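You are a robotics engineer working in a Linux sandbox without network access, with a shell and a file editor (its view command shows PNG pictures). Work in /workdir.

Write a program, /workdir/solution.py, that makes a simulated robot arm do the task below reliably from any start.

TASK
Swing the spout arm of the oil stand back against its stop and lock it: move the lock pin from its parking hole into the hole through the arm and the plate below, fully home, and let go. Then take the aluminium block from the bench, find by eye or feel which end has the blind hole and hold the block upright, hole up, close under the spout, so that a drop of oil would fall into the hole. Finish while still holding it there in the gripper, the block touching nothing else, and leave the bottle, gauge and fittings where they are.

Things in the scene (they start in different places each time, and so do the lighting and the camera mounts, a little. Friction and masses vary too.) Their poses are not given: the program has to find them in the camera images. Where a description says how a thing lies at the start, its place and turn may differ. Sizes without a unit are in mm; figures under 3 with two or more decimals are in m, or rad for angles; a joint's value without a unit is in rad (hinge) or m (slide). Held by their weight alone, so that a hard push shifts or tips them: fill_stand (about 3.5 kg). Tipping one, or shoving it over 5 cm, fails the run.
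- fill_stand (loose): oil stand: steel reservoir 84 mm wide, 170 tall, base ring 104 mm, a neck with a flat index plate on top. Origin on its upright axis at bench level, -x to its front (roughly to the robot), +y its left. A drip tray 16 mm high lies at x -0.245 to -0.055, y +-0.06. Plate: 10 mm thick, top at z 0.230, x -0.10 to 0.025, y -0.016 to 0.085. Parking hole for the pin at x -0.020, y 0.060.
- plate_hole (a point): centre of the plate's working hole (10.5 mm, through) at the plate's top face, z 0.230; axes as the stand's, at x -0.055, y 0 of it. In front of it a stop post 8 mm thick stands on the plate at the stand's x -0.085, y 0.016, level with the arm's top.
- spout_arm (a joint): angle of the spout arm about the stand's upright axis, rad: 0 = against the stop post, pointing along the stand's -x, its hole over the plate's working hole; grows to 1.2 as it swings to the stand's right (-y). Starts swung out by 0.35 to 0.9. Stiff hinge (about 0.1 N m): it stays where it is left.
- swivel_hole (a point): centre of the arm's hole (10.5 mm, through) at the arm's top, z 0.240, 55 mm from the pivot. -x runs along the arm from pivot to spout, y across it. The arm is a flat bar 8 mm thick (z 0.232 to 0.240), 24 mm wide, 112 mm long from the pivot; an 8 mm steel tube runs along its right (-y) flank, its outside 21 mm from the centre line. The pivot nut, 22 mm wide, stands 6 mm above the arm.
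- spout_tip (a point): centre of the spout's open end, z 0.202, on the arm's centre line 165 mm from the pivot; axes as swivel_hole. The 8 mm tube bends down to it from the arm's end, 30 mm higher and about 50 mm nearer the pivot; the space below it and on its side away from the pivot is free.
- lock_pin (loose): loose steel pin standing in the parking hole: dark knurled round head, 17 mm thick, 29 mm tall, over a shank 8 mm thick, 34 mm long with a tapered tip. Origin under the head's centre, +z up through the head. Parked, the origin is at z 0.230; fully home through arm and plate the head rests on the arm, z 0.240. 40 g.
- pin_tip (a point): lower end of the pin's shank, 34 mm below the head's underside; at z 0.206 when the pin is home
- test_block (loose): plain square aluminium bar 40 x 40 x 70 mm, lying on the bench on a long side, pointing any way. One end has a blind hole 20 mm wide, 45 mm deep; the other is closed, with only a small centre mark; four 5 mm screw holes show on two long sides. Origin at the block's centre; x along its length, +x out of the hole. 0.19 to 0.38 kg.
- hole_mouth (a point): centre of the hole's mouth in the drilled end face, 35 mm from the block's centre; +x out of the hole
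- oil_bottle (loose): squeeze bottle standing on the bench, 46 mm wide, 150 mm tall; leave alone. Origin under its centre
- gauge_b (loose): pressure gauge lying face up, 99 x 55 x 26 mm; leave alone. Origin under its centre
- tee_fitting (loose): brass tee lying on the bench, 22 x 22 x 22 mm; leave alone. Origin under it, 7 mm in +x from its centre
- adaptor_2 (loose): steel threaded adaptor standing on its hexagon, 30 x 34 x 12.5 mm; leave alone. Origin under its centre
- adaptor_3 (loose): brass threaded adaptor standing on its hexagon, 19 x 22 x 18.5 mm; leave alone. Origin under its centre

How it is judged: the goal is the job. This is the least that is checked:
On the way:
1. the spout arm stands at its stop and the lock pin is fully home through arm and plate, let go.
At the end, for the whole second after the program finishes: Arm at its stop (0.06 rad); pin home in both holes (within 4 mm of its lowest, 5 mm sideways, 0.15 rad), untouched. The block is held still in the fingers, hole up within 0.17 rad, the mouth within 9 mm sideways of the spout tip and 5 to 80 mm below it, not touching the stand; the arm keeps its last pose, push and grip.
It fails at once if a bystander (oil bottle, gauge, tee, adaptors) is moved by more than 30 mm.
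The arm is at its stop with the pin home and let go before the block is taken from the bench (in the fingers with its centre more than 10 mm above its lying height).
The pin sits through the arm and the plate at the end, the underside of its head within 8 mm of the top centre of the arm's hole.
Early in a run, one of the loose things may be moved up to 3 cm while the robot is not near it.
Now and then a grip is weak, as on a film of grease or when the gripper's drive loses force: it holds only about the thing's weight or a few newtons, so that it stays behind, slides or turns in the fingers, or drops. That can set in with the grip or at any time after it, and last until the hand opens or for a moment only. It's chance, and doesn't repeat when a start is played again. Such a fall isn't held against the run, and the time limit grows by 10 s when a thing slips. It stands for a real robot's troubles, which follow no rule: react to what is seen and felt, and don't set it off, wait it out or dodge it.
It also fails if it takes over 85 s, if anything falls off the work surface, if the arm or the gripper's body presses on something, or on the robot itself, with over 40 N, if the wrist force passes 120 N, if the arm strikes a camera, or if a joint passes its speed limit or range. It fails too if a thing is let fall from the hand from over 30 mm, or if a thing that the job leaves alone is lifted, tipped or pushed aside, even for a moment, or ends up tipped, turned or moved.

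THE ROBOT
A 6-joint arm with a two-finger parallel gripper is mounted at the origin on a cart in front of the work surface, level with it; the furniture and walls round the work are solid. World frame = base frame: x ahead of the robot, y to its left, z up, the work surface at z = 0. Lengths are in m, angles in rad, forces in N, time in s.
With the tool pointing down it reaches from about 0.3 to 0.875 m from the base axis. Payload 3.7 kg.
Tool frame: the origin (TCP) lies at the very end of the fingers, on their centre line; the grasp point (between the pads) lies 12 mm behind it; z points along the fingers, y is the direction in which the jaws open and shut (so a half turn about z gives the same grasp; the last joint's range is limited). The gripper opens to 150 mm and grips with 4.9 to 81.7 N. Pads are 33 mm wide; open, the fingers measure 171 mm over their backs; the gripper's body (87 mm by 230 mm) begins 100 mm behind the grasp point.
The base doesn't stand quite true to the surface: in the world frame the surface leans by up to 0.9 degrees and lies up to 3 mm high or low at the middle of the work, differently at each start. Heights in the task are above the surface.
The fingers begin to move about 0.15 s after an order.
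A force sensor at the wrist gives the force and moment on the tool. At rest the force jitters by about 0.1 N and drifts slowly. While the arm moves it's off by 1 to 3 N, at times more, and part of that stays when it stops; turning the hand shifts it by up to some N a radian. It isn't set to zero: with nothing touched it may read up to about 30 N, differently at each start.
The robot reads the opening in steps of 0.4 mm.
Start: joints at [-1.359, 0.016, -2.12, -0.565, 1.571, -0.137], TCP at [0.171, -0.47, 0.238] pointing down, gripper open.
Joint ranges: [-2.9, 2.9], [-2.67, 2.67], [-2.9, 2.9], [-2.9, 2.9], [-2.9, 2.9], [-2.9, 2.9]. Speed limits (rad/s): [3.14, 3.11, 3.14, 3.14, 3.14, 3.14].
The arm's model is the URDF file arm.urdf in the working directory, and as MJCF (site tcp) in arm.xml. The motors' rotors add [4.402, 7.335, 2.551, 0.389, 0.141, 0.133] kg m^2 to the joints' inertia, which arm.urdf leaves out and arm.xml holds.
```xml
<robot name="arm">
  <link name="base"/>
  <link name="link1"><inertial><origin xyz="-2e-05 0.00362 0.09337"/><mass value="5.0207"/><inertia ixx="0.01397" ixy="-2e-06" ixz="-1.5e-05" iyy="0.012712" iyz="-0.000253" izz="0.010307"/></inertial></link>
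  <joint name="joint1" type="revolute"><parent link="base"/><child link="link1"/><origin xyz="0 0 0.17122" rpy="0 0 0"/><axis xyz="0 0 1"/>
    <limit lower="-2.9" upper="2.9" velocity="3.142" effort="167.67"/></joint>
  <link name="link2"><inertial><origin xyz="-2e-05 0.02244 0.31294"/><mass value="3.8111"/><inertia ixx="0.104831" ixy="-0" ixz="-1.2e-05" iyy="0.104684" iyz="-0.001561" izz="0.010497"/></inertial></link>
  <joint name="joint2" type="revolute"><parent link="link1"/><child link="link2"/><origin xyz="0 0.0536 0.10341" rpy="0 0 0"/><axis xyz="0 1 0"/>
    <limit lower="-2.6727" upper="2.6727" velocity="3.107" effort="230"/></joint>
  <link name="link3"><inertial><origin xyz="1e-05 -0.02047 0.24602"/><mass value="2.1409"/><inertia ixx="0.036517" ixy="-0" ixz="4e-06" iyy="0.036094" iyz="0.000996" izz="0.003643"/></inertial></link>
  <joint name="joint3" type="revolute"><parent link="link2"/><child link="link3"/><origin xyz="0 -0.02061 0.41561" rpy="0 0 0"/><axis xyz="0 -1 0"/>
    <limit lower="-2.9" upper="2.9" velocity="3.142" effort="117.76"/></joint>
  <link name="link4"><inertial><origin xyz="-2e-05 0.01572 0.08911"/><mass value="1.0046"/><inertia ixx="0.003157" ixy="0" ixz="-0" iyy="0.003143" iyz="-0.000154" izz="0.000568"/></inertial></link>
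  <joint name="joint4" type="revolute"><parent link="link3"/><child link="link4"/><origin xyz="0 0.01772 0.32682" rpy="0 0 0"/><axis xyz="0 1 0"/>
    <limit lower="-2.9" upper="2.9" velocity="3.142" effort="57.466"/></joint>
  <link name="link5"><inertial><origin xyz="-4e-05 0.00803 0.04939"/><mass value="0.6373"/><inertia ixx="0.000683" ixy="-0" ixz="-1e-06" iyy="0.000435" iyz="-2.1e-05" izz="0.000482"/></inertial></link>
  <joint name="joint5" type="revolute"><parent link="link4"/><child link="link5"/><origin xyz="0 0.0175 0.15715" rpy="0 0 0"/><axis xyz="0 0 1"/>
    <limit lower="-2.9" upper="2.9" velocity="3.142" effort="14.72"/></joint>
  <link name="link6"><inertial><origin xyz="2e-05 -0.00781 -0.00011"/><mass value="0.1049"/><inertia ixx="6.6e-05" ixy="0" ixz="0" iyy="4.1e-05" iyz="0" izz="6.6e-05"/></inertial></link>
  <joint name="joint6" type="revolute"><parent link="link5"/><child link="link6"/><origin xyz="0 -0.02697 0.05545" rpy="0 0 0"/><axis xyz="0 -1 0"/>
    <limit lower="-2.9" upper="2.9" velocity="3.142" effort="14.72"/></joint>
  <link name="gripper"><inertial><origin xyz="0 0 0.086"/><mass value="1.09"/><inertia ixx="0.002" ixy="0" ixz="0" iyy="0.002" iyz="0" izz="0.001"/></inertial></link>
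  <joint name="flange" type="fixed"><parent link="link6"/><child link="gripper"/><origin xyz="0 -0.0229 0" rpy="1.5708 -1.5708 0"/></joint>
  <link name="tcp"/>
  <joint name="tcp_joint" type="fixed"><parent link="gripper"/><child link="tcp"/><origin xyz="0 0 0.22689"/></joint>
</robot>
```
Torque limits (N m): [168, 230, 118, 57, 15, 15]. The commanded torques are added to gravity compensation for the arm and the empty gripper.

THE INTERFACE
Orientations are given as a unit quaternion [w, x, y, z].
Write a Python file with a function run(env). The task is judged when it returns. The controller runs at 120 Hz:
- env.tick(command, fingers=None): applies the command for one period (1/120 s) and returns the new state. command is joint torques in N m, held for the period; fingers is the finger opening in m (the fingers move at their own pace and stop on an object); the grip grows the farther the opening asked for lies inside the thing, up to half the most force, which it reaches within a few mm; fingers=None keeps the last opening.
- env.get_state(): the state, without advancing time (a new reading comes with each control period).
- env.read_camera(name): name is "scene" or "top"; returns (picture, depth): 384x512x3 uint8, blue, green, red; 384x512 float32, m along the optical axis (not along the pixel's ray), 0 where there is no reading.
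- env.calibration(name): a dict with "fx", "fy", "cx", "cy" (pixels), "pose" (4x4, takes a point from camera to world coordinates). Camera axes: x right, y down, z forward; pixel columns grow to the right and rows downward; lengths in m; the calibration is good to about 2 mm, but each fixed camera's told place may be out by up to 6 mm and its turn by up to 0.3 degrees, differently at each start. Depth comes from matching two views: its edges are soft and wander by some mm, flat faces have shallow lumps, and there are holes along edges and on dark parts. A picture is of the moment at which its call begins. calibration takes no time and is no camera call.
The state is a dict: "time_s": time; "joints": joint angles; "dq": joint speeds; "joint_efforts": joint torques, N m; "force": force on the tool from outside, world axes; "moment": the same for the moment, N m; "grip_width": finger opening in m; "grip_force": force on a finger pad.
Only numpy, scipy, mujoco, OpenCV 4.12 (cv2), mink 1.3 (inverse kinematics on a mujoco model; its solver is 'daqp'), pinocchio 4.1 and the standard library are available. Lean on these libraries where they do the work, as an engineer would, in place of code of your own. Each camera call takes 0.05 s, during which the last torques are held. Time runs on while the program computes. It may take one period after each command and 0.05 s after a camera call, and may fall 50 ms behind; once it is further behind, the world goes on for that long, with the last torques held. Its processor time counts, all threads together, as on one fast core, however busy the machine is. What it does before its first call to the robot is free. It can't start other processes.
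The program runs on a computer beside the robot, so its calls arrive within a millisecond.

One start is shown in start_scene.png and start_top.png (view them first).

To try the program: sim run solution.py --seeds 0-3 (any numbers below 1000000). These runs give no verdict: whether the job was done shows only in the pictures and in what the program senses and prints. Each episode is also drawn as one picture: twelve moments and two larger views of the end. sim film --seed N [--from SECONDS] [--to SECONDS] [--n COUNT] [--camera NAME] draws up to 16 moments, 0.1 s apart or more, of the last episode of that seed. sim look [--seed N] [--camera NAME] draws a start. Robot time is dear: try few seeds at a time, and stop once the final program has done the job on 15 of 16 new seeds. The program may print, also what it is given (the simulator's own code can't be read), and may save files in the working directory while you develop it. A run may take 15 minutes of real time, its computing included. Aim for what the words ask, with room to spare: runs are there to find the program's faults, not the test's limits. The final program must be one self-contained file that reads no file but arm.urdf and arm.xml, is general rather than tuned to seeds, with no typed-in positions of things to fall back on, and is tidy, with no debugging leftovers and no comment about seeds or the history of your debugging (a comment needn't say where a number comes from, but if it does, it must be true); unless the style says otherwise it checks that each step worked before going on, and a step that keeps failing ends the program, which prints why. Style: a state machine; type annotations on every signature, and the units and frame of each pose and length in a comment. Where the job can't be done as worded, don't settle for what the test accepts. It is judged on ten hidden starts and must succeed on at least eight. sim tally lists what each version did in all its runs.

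```bash
cd /workdir; ls -la; cat arm.xml; sim --help; nproc
```

View /workdir/start_scene.png

View /workdir/start_top.png

```text
total 560
drwxr-xr-x  3 agent agent   4096 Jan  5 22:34 .
drwxr-xr-x 23 root  root    4096 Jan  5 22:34 ..
-rw-r--r--  1 agent agent   3048 Jan  1  1970 arm.urdf
-rw-r--r--  1 agent agent   2086 Jan  1  1970 arm.xml
drwxr-xr-x  2 agent agent   4096 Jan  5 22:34 pics
-rw-r--r--  1 agent agent 268105 Jan  1  1970 start_scene.png
-rw-r--r--  1 agent agent 279366 Jan  1  1970 start_top.png
<mujoco model="arm">
  <compiler angle="radian" eulerseq="XYZ"/>
  <worldbody>
    <body name="link1" pos="0 0 0.17122" euler="0 0 0">
      <joint name="joint1" axis="0 0 1" range="-2.9 2.9" armature="4.4"/>
      <inertial pos="-2e-05 0.00362 0.09337" mass="5.0207" fullinertia="0.01397 0.012712 0.010307 -2e-06 -1.5e-05 -0.000253"/>
      <body name="link2" pos="0 0.0536 0.10341" euler="0 0 0">
        <joint name="joint2" axis="0 1 0" range="-2.6727 2.6727" armature="7.33"/>
        <inertial pos="-2e-05 0.02244 0.31294" mass="3.8111" fullinertia="0.104831 0.104684 0.010497 -0 -1.2e-05 -0.001561"/>
        <body name="link3" pos="0 -0.02061 0.41561" euler="0 0 0">
          <joint name="joint3" axis="0 -1 0" range="-2.9 2.9" armature="2.55"/>
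          <inertial pos="1e-05 -0.02047 0.24602" mass="2.1409" fullinertia="0.036517 0.036094 0.003643 -0 4e-06 0.000996"/>
          <body name="link4" pos="0 0.01772 0.32682" euler="0 0 0">
            <joint name="joint4" axis="0 1 0" range="-2.9 2.9" armature="0.389"/>
            <inertial pos="-2e-05 0.01572 0.08911" mass="1.0046" fullinertia="0.003157 0.003143 0.000568 0 -0 -0.000154"/>
            <body name="link5" pos="0 0.0175 0.15715" euler="0 0 0">
              <joint name="joint5" axis="0 0 1" range="-2.9 2.9" armature="0.141"/>
              <inertial pos="-4e-05 0.00803 0.04939" mass="0.6373" fullinertia="0.000683 0.000435 0.000482 -0 -1e-06 -2.1e-05"/>
              <body name="link6" pos="0 -0.02697 0.05545" euler="0 0 0">
                <joint name="joint6" axis="0 -1 0" range="-2.9 2.9" armature="0.133"/>
                <inertial pos="2e-05 -0.00781 -0.00011" mass="0.1049" fullinertia="6.6e-05 4.1e-05 6.6e-05 0 0 0"/>
                <body name="gripper" pos="0 -0.0229 0" euler="1.5708 -1.5708 0">
                  <inertial pos="0 0 0.086" mass="1.09" diaginertia="0.002 0.002 0.001"/>
                  <site name="tcp" pos="0 0 0.22689"/>
                </body>
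              </body>
            </body>
          </body>
        </body>
      </body>
    </body>
  </worldbody>
</mujoco>usage: sim [-h] {run,look,film,tally} ...

positional arguments:
  {run,look,film,tally}

options:
  -h, --help            show this help message and exit
4
```

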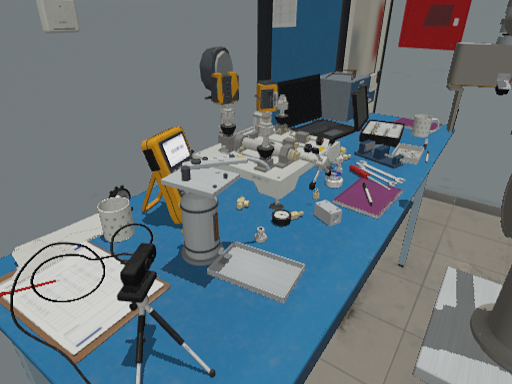

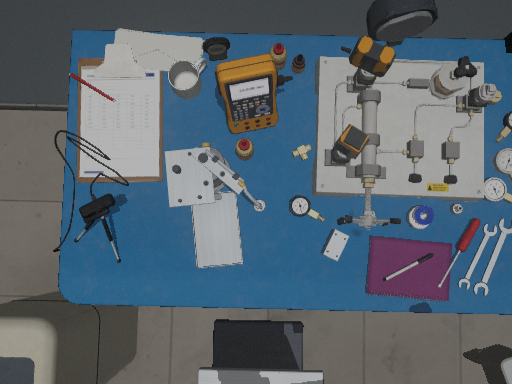

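```bash
cd /workdir; sim run --help; sim look --help; sim film --help; sim tally; ls pics; python -c "
import cv2
for n in ['scene','top']:
    a=cv2.imread(f'start_{n}.png'); print(a.shape); cv2.imwrite(f'/tmp/{n}.png',cv2.resize(a[110:310,130:400],None,fx=4,fy=4,interpolation=cv2.INTER_CUBIC))
"; python -c "import matplotlib; print(matplotlib.__version__)"
```

View /tmp/scene.png

View /tmp/top.png

```text
usage: sim run [-h] [--seeds SEEDS] [--film] program

positional arguments:
  program

options:
  -h, --help     show this help message and exit
  --seeds SEEDS
  --film
usage: sim look [-h] [--seed SEED] [--camera CAMERA]

options:
  -h, --help       show this help message and exit
  --seed SEED
  --camera CAMERA
usage: sim film [-h] [--seed SEED] [--from START] [--to STOP] [--n N]
                [--camera CAMERA]

options:
  -h, --help       show this help message and exit
  --seed SEED
  --from START
  --to STOP
  --n N
  --camera CAMERA
no runs yet
(384, 512, 3)
(384, 512, 3)
Traceback (most recent call last):
  File "<string>", line 1, in <module>
    import matplotlib; print(matplotlib.__version__)
    ^^^^^^^^^^^^^^^^^
ModuleNotFoundError: No module named 'matplotlib'
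```

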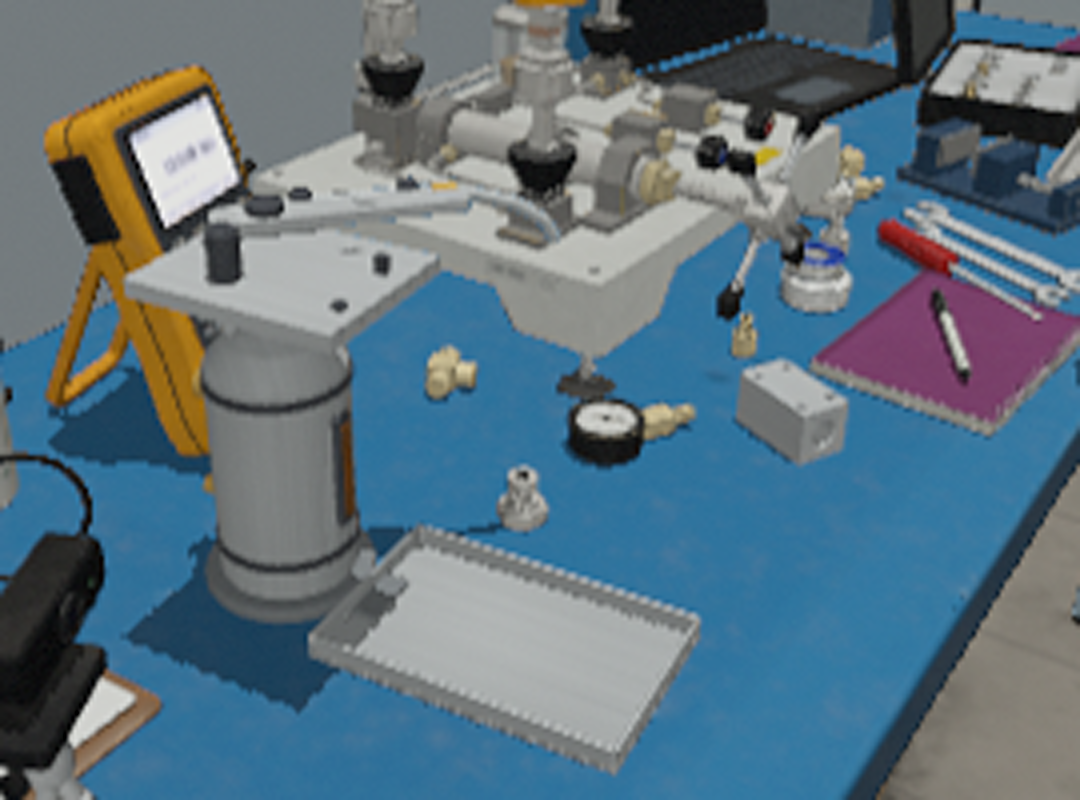

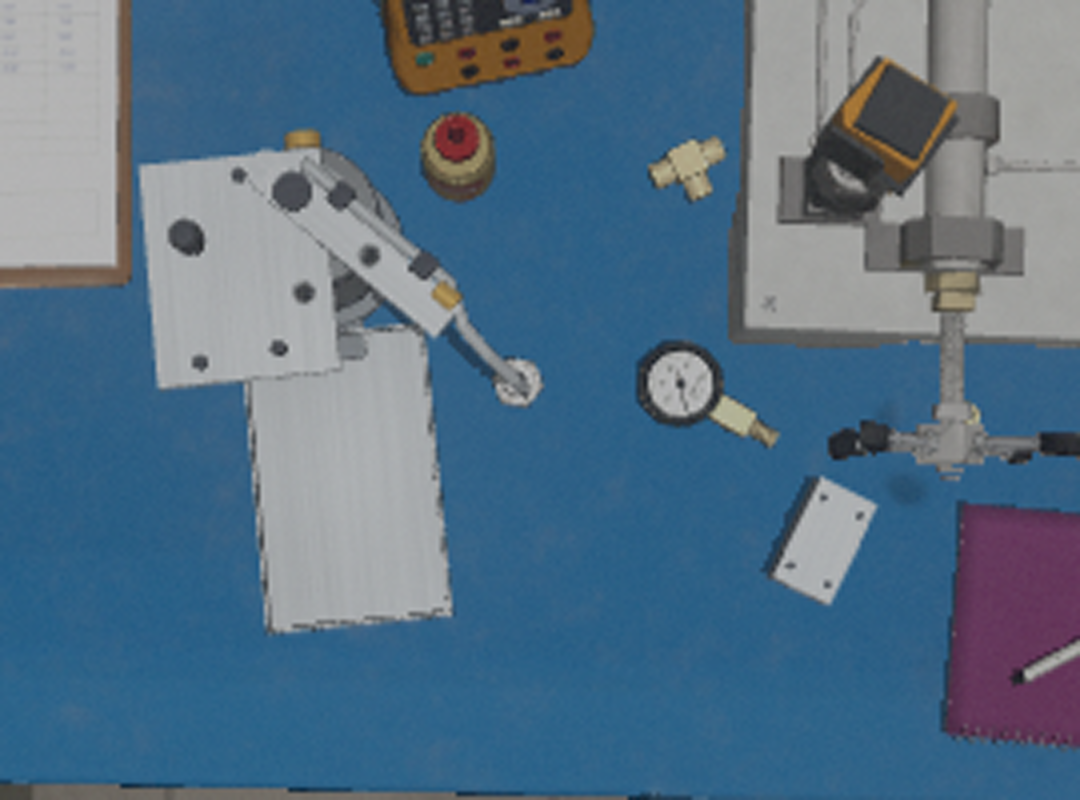

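```bash
cd /workdir; mkdir -p data dev; cat > dev/cap.py <<'E'
import numpy as np, pickle, os, glob, time
def run(env):
    s=env.get_state(); q0=np.array(s['joints']); out={'f':[], 's':[]}
    for n in ('scene','top'): out[n]=env.calibration(n)
    for k in range(4):
        out['f'].append({n:env.read_camera(n) for n in ('scene','top')})
        for i in range(6):
            s=env.tick(np.array([800,1200,600,100,40,40])*(q0-np.array(s['joints']))-np.array([60,90,40,6,2,2])*np.array(s['dq'])); out['s'].append(s)
    name='data/cap_%d.pkl'%(abs(int(np.array(out['top']['pose'])[0,3]*1e7))%100000)
    pickle.dump(out,open(name,'wb')); print(name, s, out['scene'], out['top'])
E
time sim run dev/cap.py --seeds 0-7; ls data pics
```

```text
seed 0: ran (1.9 s)
  peaks (forces smoothed over 0.04 s; joint_speed as a share of its limit): {'wrist_N': 0.02, 'joint_speed': 0.0}
  printed:
    data/cap_32733.pkl {'time_s': 0.6, 'joints': array([-1.35879879,  0.016399  , -2.12048409, -0.5642719 ,  1.57080888,
           -0.13679032]), 'dq': array([ 0.00084961,  0.00055118,  0.00058312, -0.00166247, -0.00044782,
           -0.00113175]), 'joint_efforts': array([-3.80225326e-02, -1.71421120e+01,  1.67930748e+01, -4.67515010e+00,
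           -3.71262080e-03,  3.22309138e-03]), 'force': array([ 2.58786785,  4.95554336, -8.410563  ]), 'moment': array([ 0.15031616, -0.01686796,  0.04693518]), 'grip_force': 0.0, 'grip_width': 0.150136} {'fx': 348.6526702804526, 'fy': 348.6526702804526, 'cx': 257.64822824934214, 'cy': 188.05488675408705, 'pose': array([[-0.86019515, -0.2068201 ,  0.4661435 ,  0.15949948],
           [-0.50925186,  0.39669454, -0.76373816,  0.63458472],
           [-0.02696018, -0.89434831, -0.44655824,  0.52897849],
           [ 0.        ,  0.        ,  0.        ,  1.        ]])} {'fx': 571.2341309074199, 'fy': 571.2341309074199, 'cx': 254.51938591912221, 'cy': 194.6169057947702, 'pose': array([[ 0.00266622, -0.99521259,  0.09769742,  0.45327338],
           [-0.99997502, -0.00201393,  0.00677463,  0.01856046],
           [-0.00654544, -0.09771305, -0.99519311,  1.46776693],
           [ 0.        ,  0.        ,  0.        ,  1.        ]])}
seed 1: ran (1.9 s)
  peaks (forces smoothed over 0.04 s; joint_speed as a share of its limit): {'wrist_N': 0.03, 'joint_speed': 0.0}
  printed:
    data/cap_8156.pkl {'time_s': 0.6, 'joints': array([-1.3588049 ,  0.01641066, -2.12048081, -0.56425639,  1.57080106,
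           -0.13679495]), 'dq': array([ 0.00064413, -0.0006163 ,  0.00035746, -0.00113007,  0.00083144,
            0.00039241]), 'joint_efforts': array([ 1.76215562e-01, -1.71670359e+01,  1.67223724e+01, -4.67368050e+00,
            1.81628292e-03, -3.84876803e-03]), 'force': array([ 0.74696218, -4.8032246 , -2.11845575]), 'moment': array([ 0.01040225, -0.01099839,  0.01802675]), 'grip_force': 0.0, 'grip_width': 0.150136} {'fx': 348.6526702804526, 'fy': 348.6526702804526, 'cx': 257.64822824934214, 'cy': 188.05488675408705, 'pose': array([[-0.83461786, -0.25399893,  0.48877149,  0.18206348],
           [-0.55079186,  0.3744753 , -0.74591995,  0.65779533],
           [ 0.00643002, -0.89176948, -0.45244431,  0.52786378],
           [ 0.        ,  0.        ,  0.        ,  1.        ]])} {'fx': 571.2341309074199, 'fy': 571.2341309074199, 'cx': 254.51938591912221, 'cy': 194.6169057947702, 'pose': array([[-0.01919724, -0.99795129,  0.06103027,  0.4708156 ],
           [-0.99979611,  0.01877881, -0.0074225 ,  0.02132396],
           [ 0.00626122, -0.06116032, -0.99810832,  1.46170096],
           [ 0.        ,  0.        ,  0.        ,  1.        ]])}
seed 2: ran (1.9 s)
  peaks (forces smoothed over 0.04 s; joint_speed as a share of its limit): {'wrist_N': 0.02, 'joint_speed': 0.0}
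  printed:
    data/cap_50104.pkl {'time_s': 0.6, 'joints': array([-1.35880496,  0.01641832, -2.12047674, -0.56427468,  1.57079463,
           -0.13680016]), 'dq': array([-1.60743333e-03,  9.42393003e-04,  1.79912999e-03,  1.87245676e-05,
            7.36132273e-04,  1.98782742e-05]), 'joint_efforts': array([-3.64071683e-02, -1.70889489e+01,  1.67979070e+01, -4.66805778e+00,
           -1.47990102e-03,  7.46638161e-03]), 'force': array([-0.17728333, -1.88405923, -7.32328386]), 'moment': array([ 0.0465707 , -0.11667301,  0.04583892]), 'grip_force': 0.0, 'grip_width': 0.150136} {'fx': 348.6526702804526, 'fy': 348.6526702804526, 'cx': 257.64822824934214, 'cy': 188.05488675408705, 'pose': array([[-0.84276943, -0.24227735,  0.48066763,  0.15329364],
           [-0.53824685,  0.38840076, -0.747954  ,  0.63314446],
           [-0.00547936, -0.8890706 , -0.4577373 ,  0.53436583],
           [ 0.        ,  0.        ,  0.        ,  1.        ]])} {'fx': 571.2341309074199, 'fy': 571.2341309074199, 'cx': 254.51938591912221, 'cy': 194.6169057947702, 'pose': array([[-0.02931548, -0.99480547,  0.09748166,  0.43501044],
           [-0.99944067,  0.03074198,  0.01316361, -0.00289597],
           [-0.01609201, -0.09704124, -0.99515026,  1.48831648],
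           [ 0.        ,  0.        ,  0.        ,  1.        ]])}
seed 3: ran (1.9 s)
  peaks (forces smoothed over 0.04 s; joint_speed as a share of its limit): {'wrist_N': 0.03, 'joint_speed': 0.0}
  printed:
    data/cap_21192.pkl {'time_s': 0.6, 'joints': array([-1.35878711,  0.01642636, -2.1204842 , -0.56428291,  1.57080346,
           -0.13679817]), 'dq': array([ 3.48538749e-05, -3.00782462e-04, -1.01658968e-04,  6.97570803e-05,
            9.90431909e-04,  2.87166580e-04]), 'joint_efforts': array([-2.69527119e-01, -1.73082443e+01,  1.67040590e+01, -4.66932105e+00,
           -1.96598422e-02,  3.43068716e-03]), 'force': array([2.33206925, 0.02820532, 0.15935392]), 'moment': array([ 0.00201679, -0.04163573,  0.01327947]), 'grip_force': 0.0, 'grip_width': 0.150136} {'fx': 348.6526702804526, 'fy': 348.6526702804526, 'cx': 257.64822824934214, 'cy': 188.05488675408705, 'pose': array([[-0.83521088, -0.24640601,  0.49163692,  0.15635524],
           [-0.54989782,  0.36456848, -0.7514667 ,  0.64806496],
           [ 0.00593059, -0.89798324, -0.43998969,  0.52810323],
           [ 0.        ,  0.        ,  0.        ,  1.        ]])} {'fx': 571.2341309074199, 'fy': 571.2341309074199, 'cx': 254.51938591912221, 'cy': 194.6169057947702, 'pose': array([[-0.01240046, -0.99531294,  0.09590817,  0.43211927],
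           [-0.99989062,  0.01311605,  0.00683433,  0.00577199],
           [-0.00806023, -0.09581293, -0.99536672,  1.47997564],
           [ 0.        ,  0.        ,  0.        ,  1.        ]])}
seed 4: ran (1.9 s)
  peaks (forces smoothed over 0.04 s; joint_speed as a share of its limit): {'wrist_N': 0.03, 'joint_speed': 0.0}
  printed:
    data/cap_77105.pkl {'time_s': 0.6, 'joints': array([-1.358806  ,  0.01641808, -2.12047887, -0.56426752,  1.57078037,
           -0.13678255]), 'dq': array([ 0.00030482, -0.00021428, -0.00041559,  0.00080039, -0.0006785 ,
           -0.00024133]), 'joint_efforts': array([ 2.22097680e-01, -1.73076037e+01,  1.67768495e+01, -4.65836067e+00,
            1.04116784e-02, -7.86702788e-03]), 'force': array([-5.8896543 , -0.54254235, -1.85229996]), 'moment': array([-0.03893851,  0.16459313,  0.03233781]), 'grip_force': 0.0, 'grip_width': 0.150136} {'fx': 348.6526702804526, 'fy': 348.6526702804526, 'cx': 257.64822824934214, 'cy': 188.05488675408705, 'pose': array([[-0.84389324, -0.26011917,  0.46923578,  0.17557911],
           [-0.53626011,  0.38220592, -0.75255812,  0.66261688],
           [ 0.01641011, -0.88671114, -0.46203253,  0.55007881],
           [ 0.        ,  0.        ,  0.        ,  1.        ]])} {'fx': 571.2341309074199, 'fy': 571.2341309074199, 'cx': 254.51938591912221, 'cy': 194.6169057947702, 'pose': array([[-0.03278332, -0.99529366,  0.09119088,  0.46771051],
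           [-0.99942701,  0.03187677, -0.01138045,  0.02219039],
           [ 0.00842002, -0.09151172, -0.9957684 ,  1.46100849],
           [ 0.        ,  0.        ,  0.        ,  1.        ]])}
seed 5: ran (1.9 s)
  peaks (forces smoothed over 0.04 s; joint_speed as a share of its limit): {'wrist_N': 0.04, 'joint_speed': 0.0}
  printed:
    data/cap_96934.pkl {'time_s': 0.6, 'joints': array([-1.35880635,  0.01640907, -2.12047218, -0.56426628,  1.57079948,
           -0.13680142]), 'dq': array([ 3.64728486e-04, -1.97373201e-03, -7.95272902e-04,  2.94122586e-05,
           -1.15599290e-05,  8.44775638e-04]), 'joint_efforts': array([-2.02549708e-01, -1.69730654e+01,  1.68606824e+01, -4.68624644e+00,
           -3.68130553e-03, -9.69705318e-03]), 'force': array([ 1.1643426 , -5.93578348, -1.19791612]), 'moment': array([-0.39332637, -0.04622352, -0.16621183]), 'grip_force': 0.0, 'grip_width': 0.150136} {'fx': 348.6526702804526, 'fy': 348.6526702804526, 'cx': 257.64822824934214, 'cy': 188.05488675408705, 'pose': array([[-0.83378312, -0.21825489,  0.50711981,  0.16641037],
           [-0.55180512,  0.35905575, -0.75272178,  0.65986146],
           [-0.01779908, -0.90743803, -0.41980879,  0.52987935],
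           [ 0.        ,  0.        ,  0.        ,  1.        ]])} {'fx': 571.2341309074199, 'fy': 571.2341309074199, 'cx': 254.51938591912221, 'cy': 194.6169057947702, 'pose': array([[-1.98221715e-02, -9.94213476e-01,  1.05577672e-01,
             4.29693456e-01],
           [-9.99743582e-01,  2.08664511e-02,  8.79559262e-03,
            -6.47364517e-04],
           [-1.09477280e-02, -1.05376252e-01, -9.94372160e-01,
             1.48621155e+00],
           [ 0.00000000e+00,  0.00000000e+00,  0.00000000e+00,
             1.00000000e+00]])}
seed 6: ran (1.9 s)
  peaks (forces smoothed over 0.04 s; joint_speed as a share of its limit): {'wrist_N': 0.02, 'joint_speed': 0.0}
  printed:
    data/cap_29872.pkl {'time_s': 0.6, 'joints': array([-1.35878589,  0.01640033, -2.1204621 , -0.56424499,  1.57080034,
           -0.13679484]), 'dq': array([ 0.00015159,  0.00058511, -0.00044427,  0.00229835,  0.00032911,
           -0.00107848]), 'joint_efforts': array([ 8.82390243e-02, -1.72787030e+01,  1.67643151e+01, -4.66002231e+00,
            9.16666405e-03, -1.36505945e-03]), 'force': array([-2.62152201,  6.76207865,  0.78719903]), 'moment': array([ 0.21232981,  0.10390544, -0.21164655]), 'grip_force': 0.0, 'grip_width': 0.150136} {'fx': 348.6526702804526, 'fy': 348.6526702804526, 'cx': 257.64822824934214, 'cy': 188.05488675408705, 'pose': array([[-0.85184144, -0.22484083,  0.47308853,  0.18298767],
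           [-0.52364007,  0.38783967, -0.75853904,  0.66541402],
           [-0.01293196, -0.8938831 , -0.44811357,  0.554619  ],
           [ 0.        ,  0.        ,  0.        ,  1.        ]])} {'fx': 571.2341309074199, 'fy': 571.2341309074199, 'cx': 254.51938591912221, 'cy': 194.6169057947702, 'pose': array([[ 0.02379002, -0.99640502,  0.08130848,  0.45298728],
           [-0.99970296, -0.02328016,  0.00721311, -0.00409555],
           [-0.0052943 , -0.08145593, -0.99666288,  1.49170605],
           [ 0.        ,  0.        ,  0.        ,  1.        ]])}
seed 7: ran (1.9 s)
  peaks (forces smoothed over 0.04 s; joint_speed as a share of its limit): {'wrist_N': 0.02, 'joint_speed': 0.0}
  printed:
    data/cap_37434.pkl {'time_s': 0.6, 'joints': array([-1.35879537,  0.01641466, -2.12046827, -0.56424977,  1.57079581,
           -0.13681105]), 'dq': array([-1.27000376e-04,  9.95992629e-04,  1.43172596e-03, -8.76283068e-04,
            9.78148239e-05, -1.22758762e-03]), 'joint_efforts': array([-1.23839486e-01, -1.69713403e+01,  1.68112965e+01, -4.67279903e+00,
           -1.86336478e-02,  2.08409237e-03]), 'force': array([ 1.34492012, -4.67929318,  0.47526467]), 'moment': array([-0.11061321, -0.04319631, -0.03726515]), 'grip_force': 0.0, 'grip_width': 0.150136} {'fx': 348.6526702804526, 'fy': 348.6526702804526, 'cx': 257.64822824934214, 'cy': 188.05488675408705, 'pose': array([[-0.83427692, -0.20820142,  0.51052345,  0.14176723],
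           [-0.55082699,  0.35490107, -0.75540377,  0.63929609],
           [-0.02390918, -0.91142602, -0.41076874,  0.52400944],
           [ 0.        ,  0.        ,  0.        ,  1.        ]])} {'fx': 571.2341309074199, 'fy': 571.2341309074199, 'cx': 254.51938591912221, 'cy': 194.6169057947702, 'pose': array([[-0.01589899, -0.99607203,  0.08710755,  0.44374345],
           [-0.99977785,  0.01463136, -0.01517163,  0.01129558],
           [ 0.01383754, -0.08732941, -0.99608338,  1.45783175],
           [ 0.        ,  0.        ,  0.        ,  1.        ]])}
seed 0 drawn, picture: /workdir/pics/film_8_0.png
seed 1 drawn, picture: /workdir/pics/film_8_1.png
seed 2 drawn, picture: /workdir/pics/film_8_2.png
seed 3 drawn, picture: /workdir/pics/film_8_3.png
seed 4 drawn, picture: /workdir/pics/film_8_4.png
seed 5 drawn, picture: /workdir/pics/film_8_5.png
seed 6 drawn, picture: /workdir/pics/film_8_6.png
seed 7 drawn, picture: /workdir/pics/film_8_7.png
8 run
data:
cap_21192.pkl
cap_29872.pkl
cap_32733.pkl
cap_37434.pkl
cap_50104.pkl
cap_77105.pkl
cap_8156.pkl
cap_96934.pkl

pics:
film_8_0.png
film_8_1.png
film_8_2.png
film_8_3.png
film_8_4.png
film_8_5.png
film_8_6.png
film_8_7.png

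real	0m39.936s
user	0m0.027s
sys	0m0.012s
```

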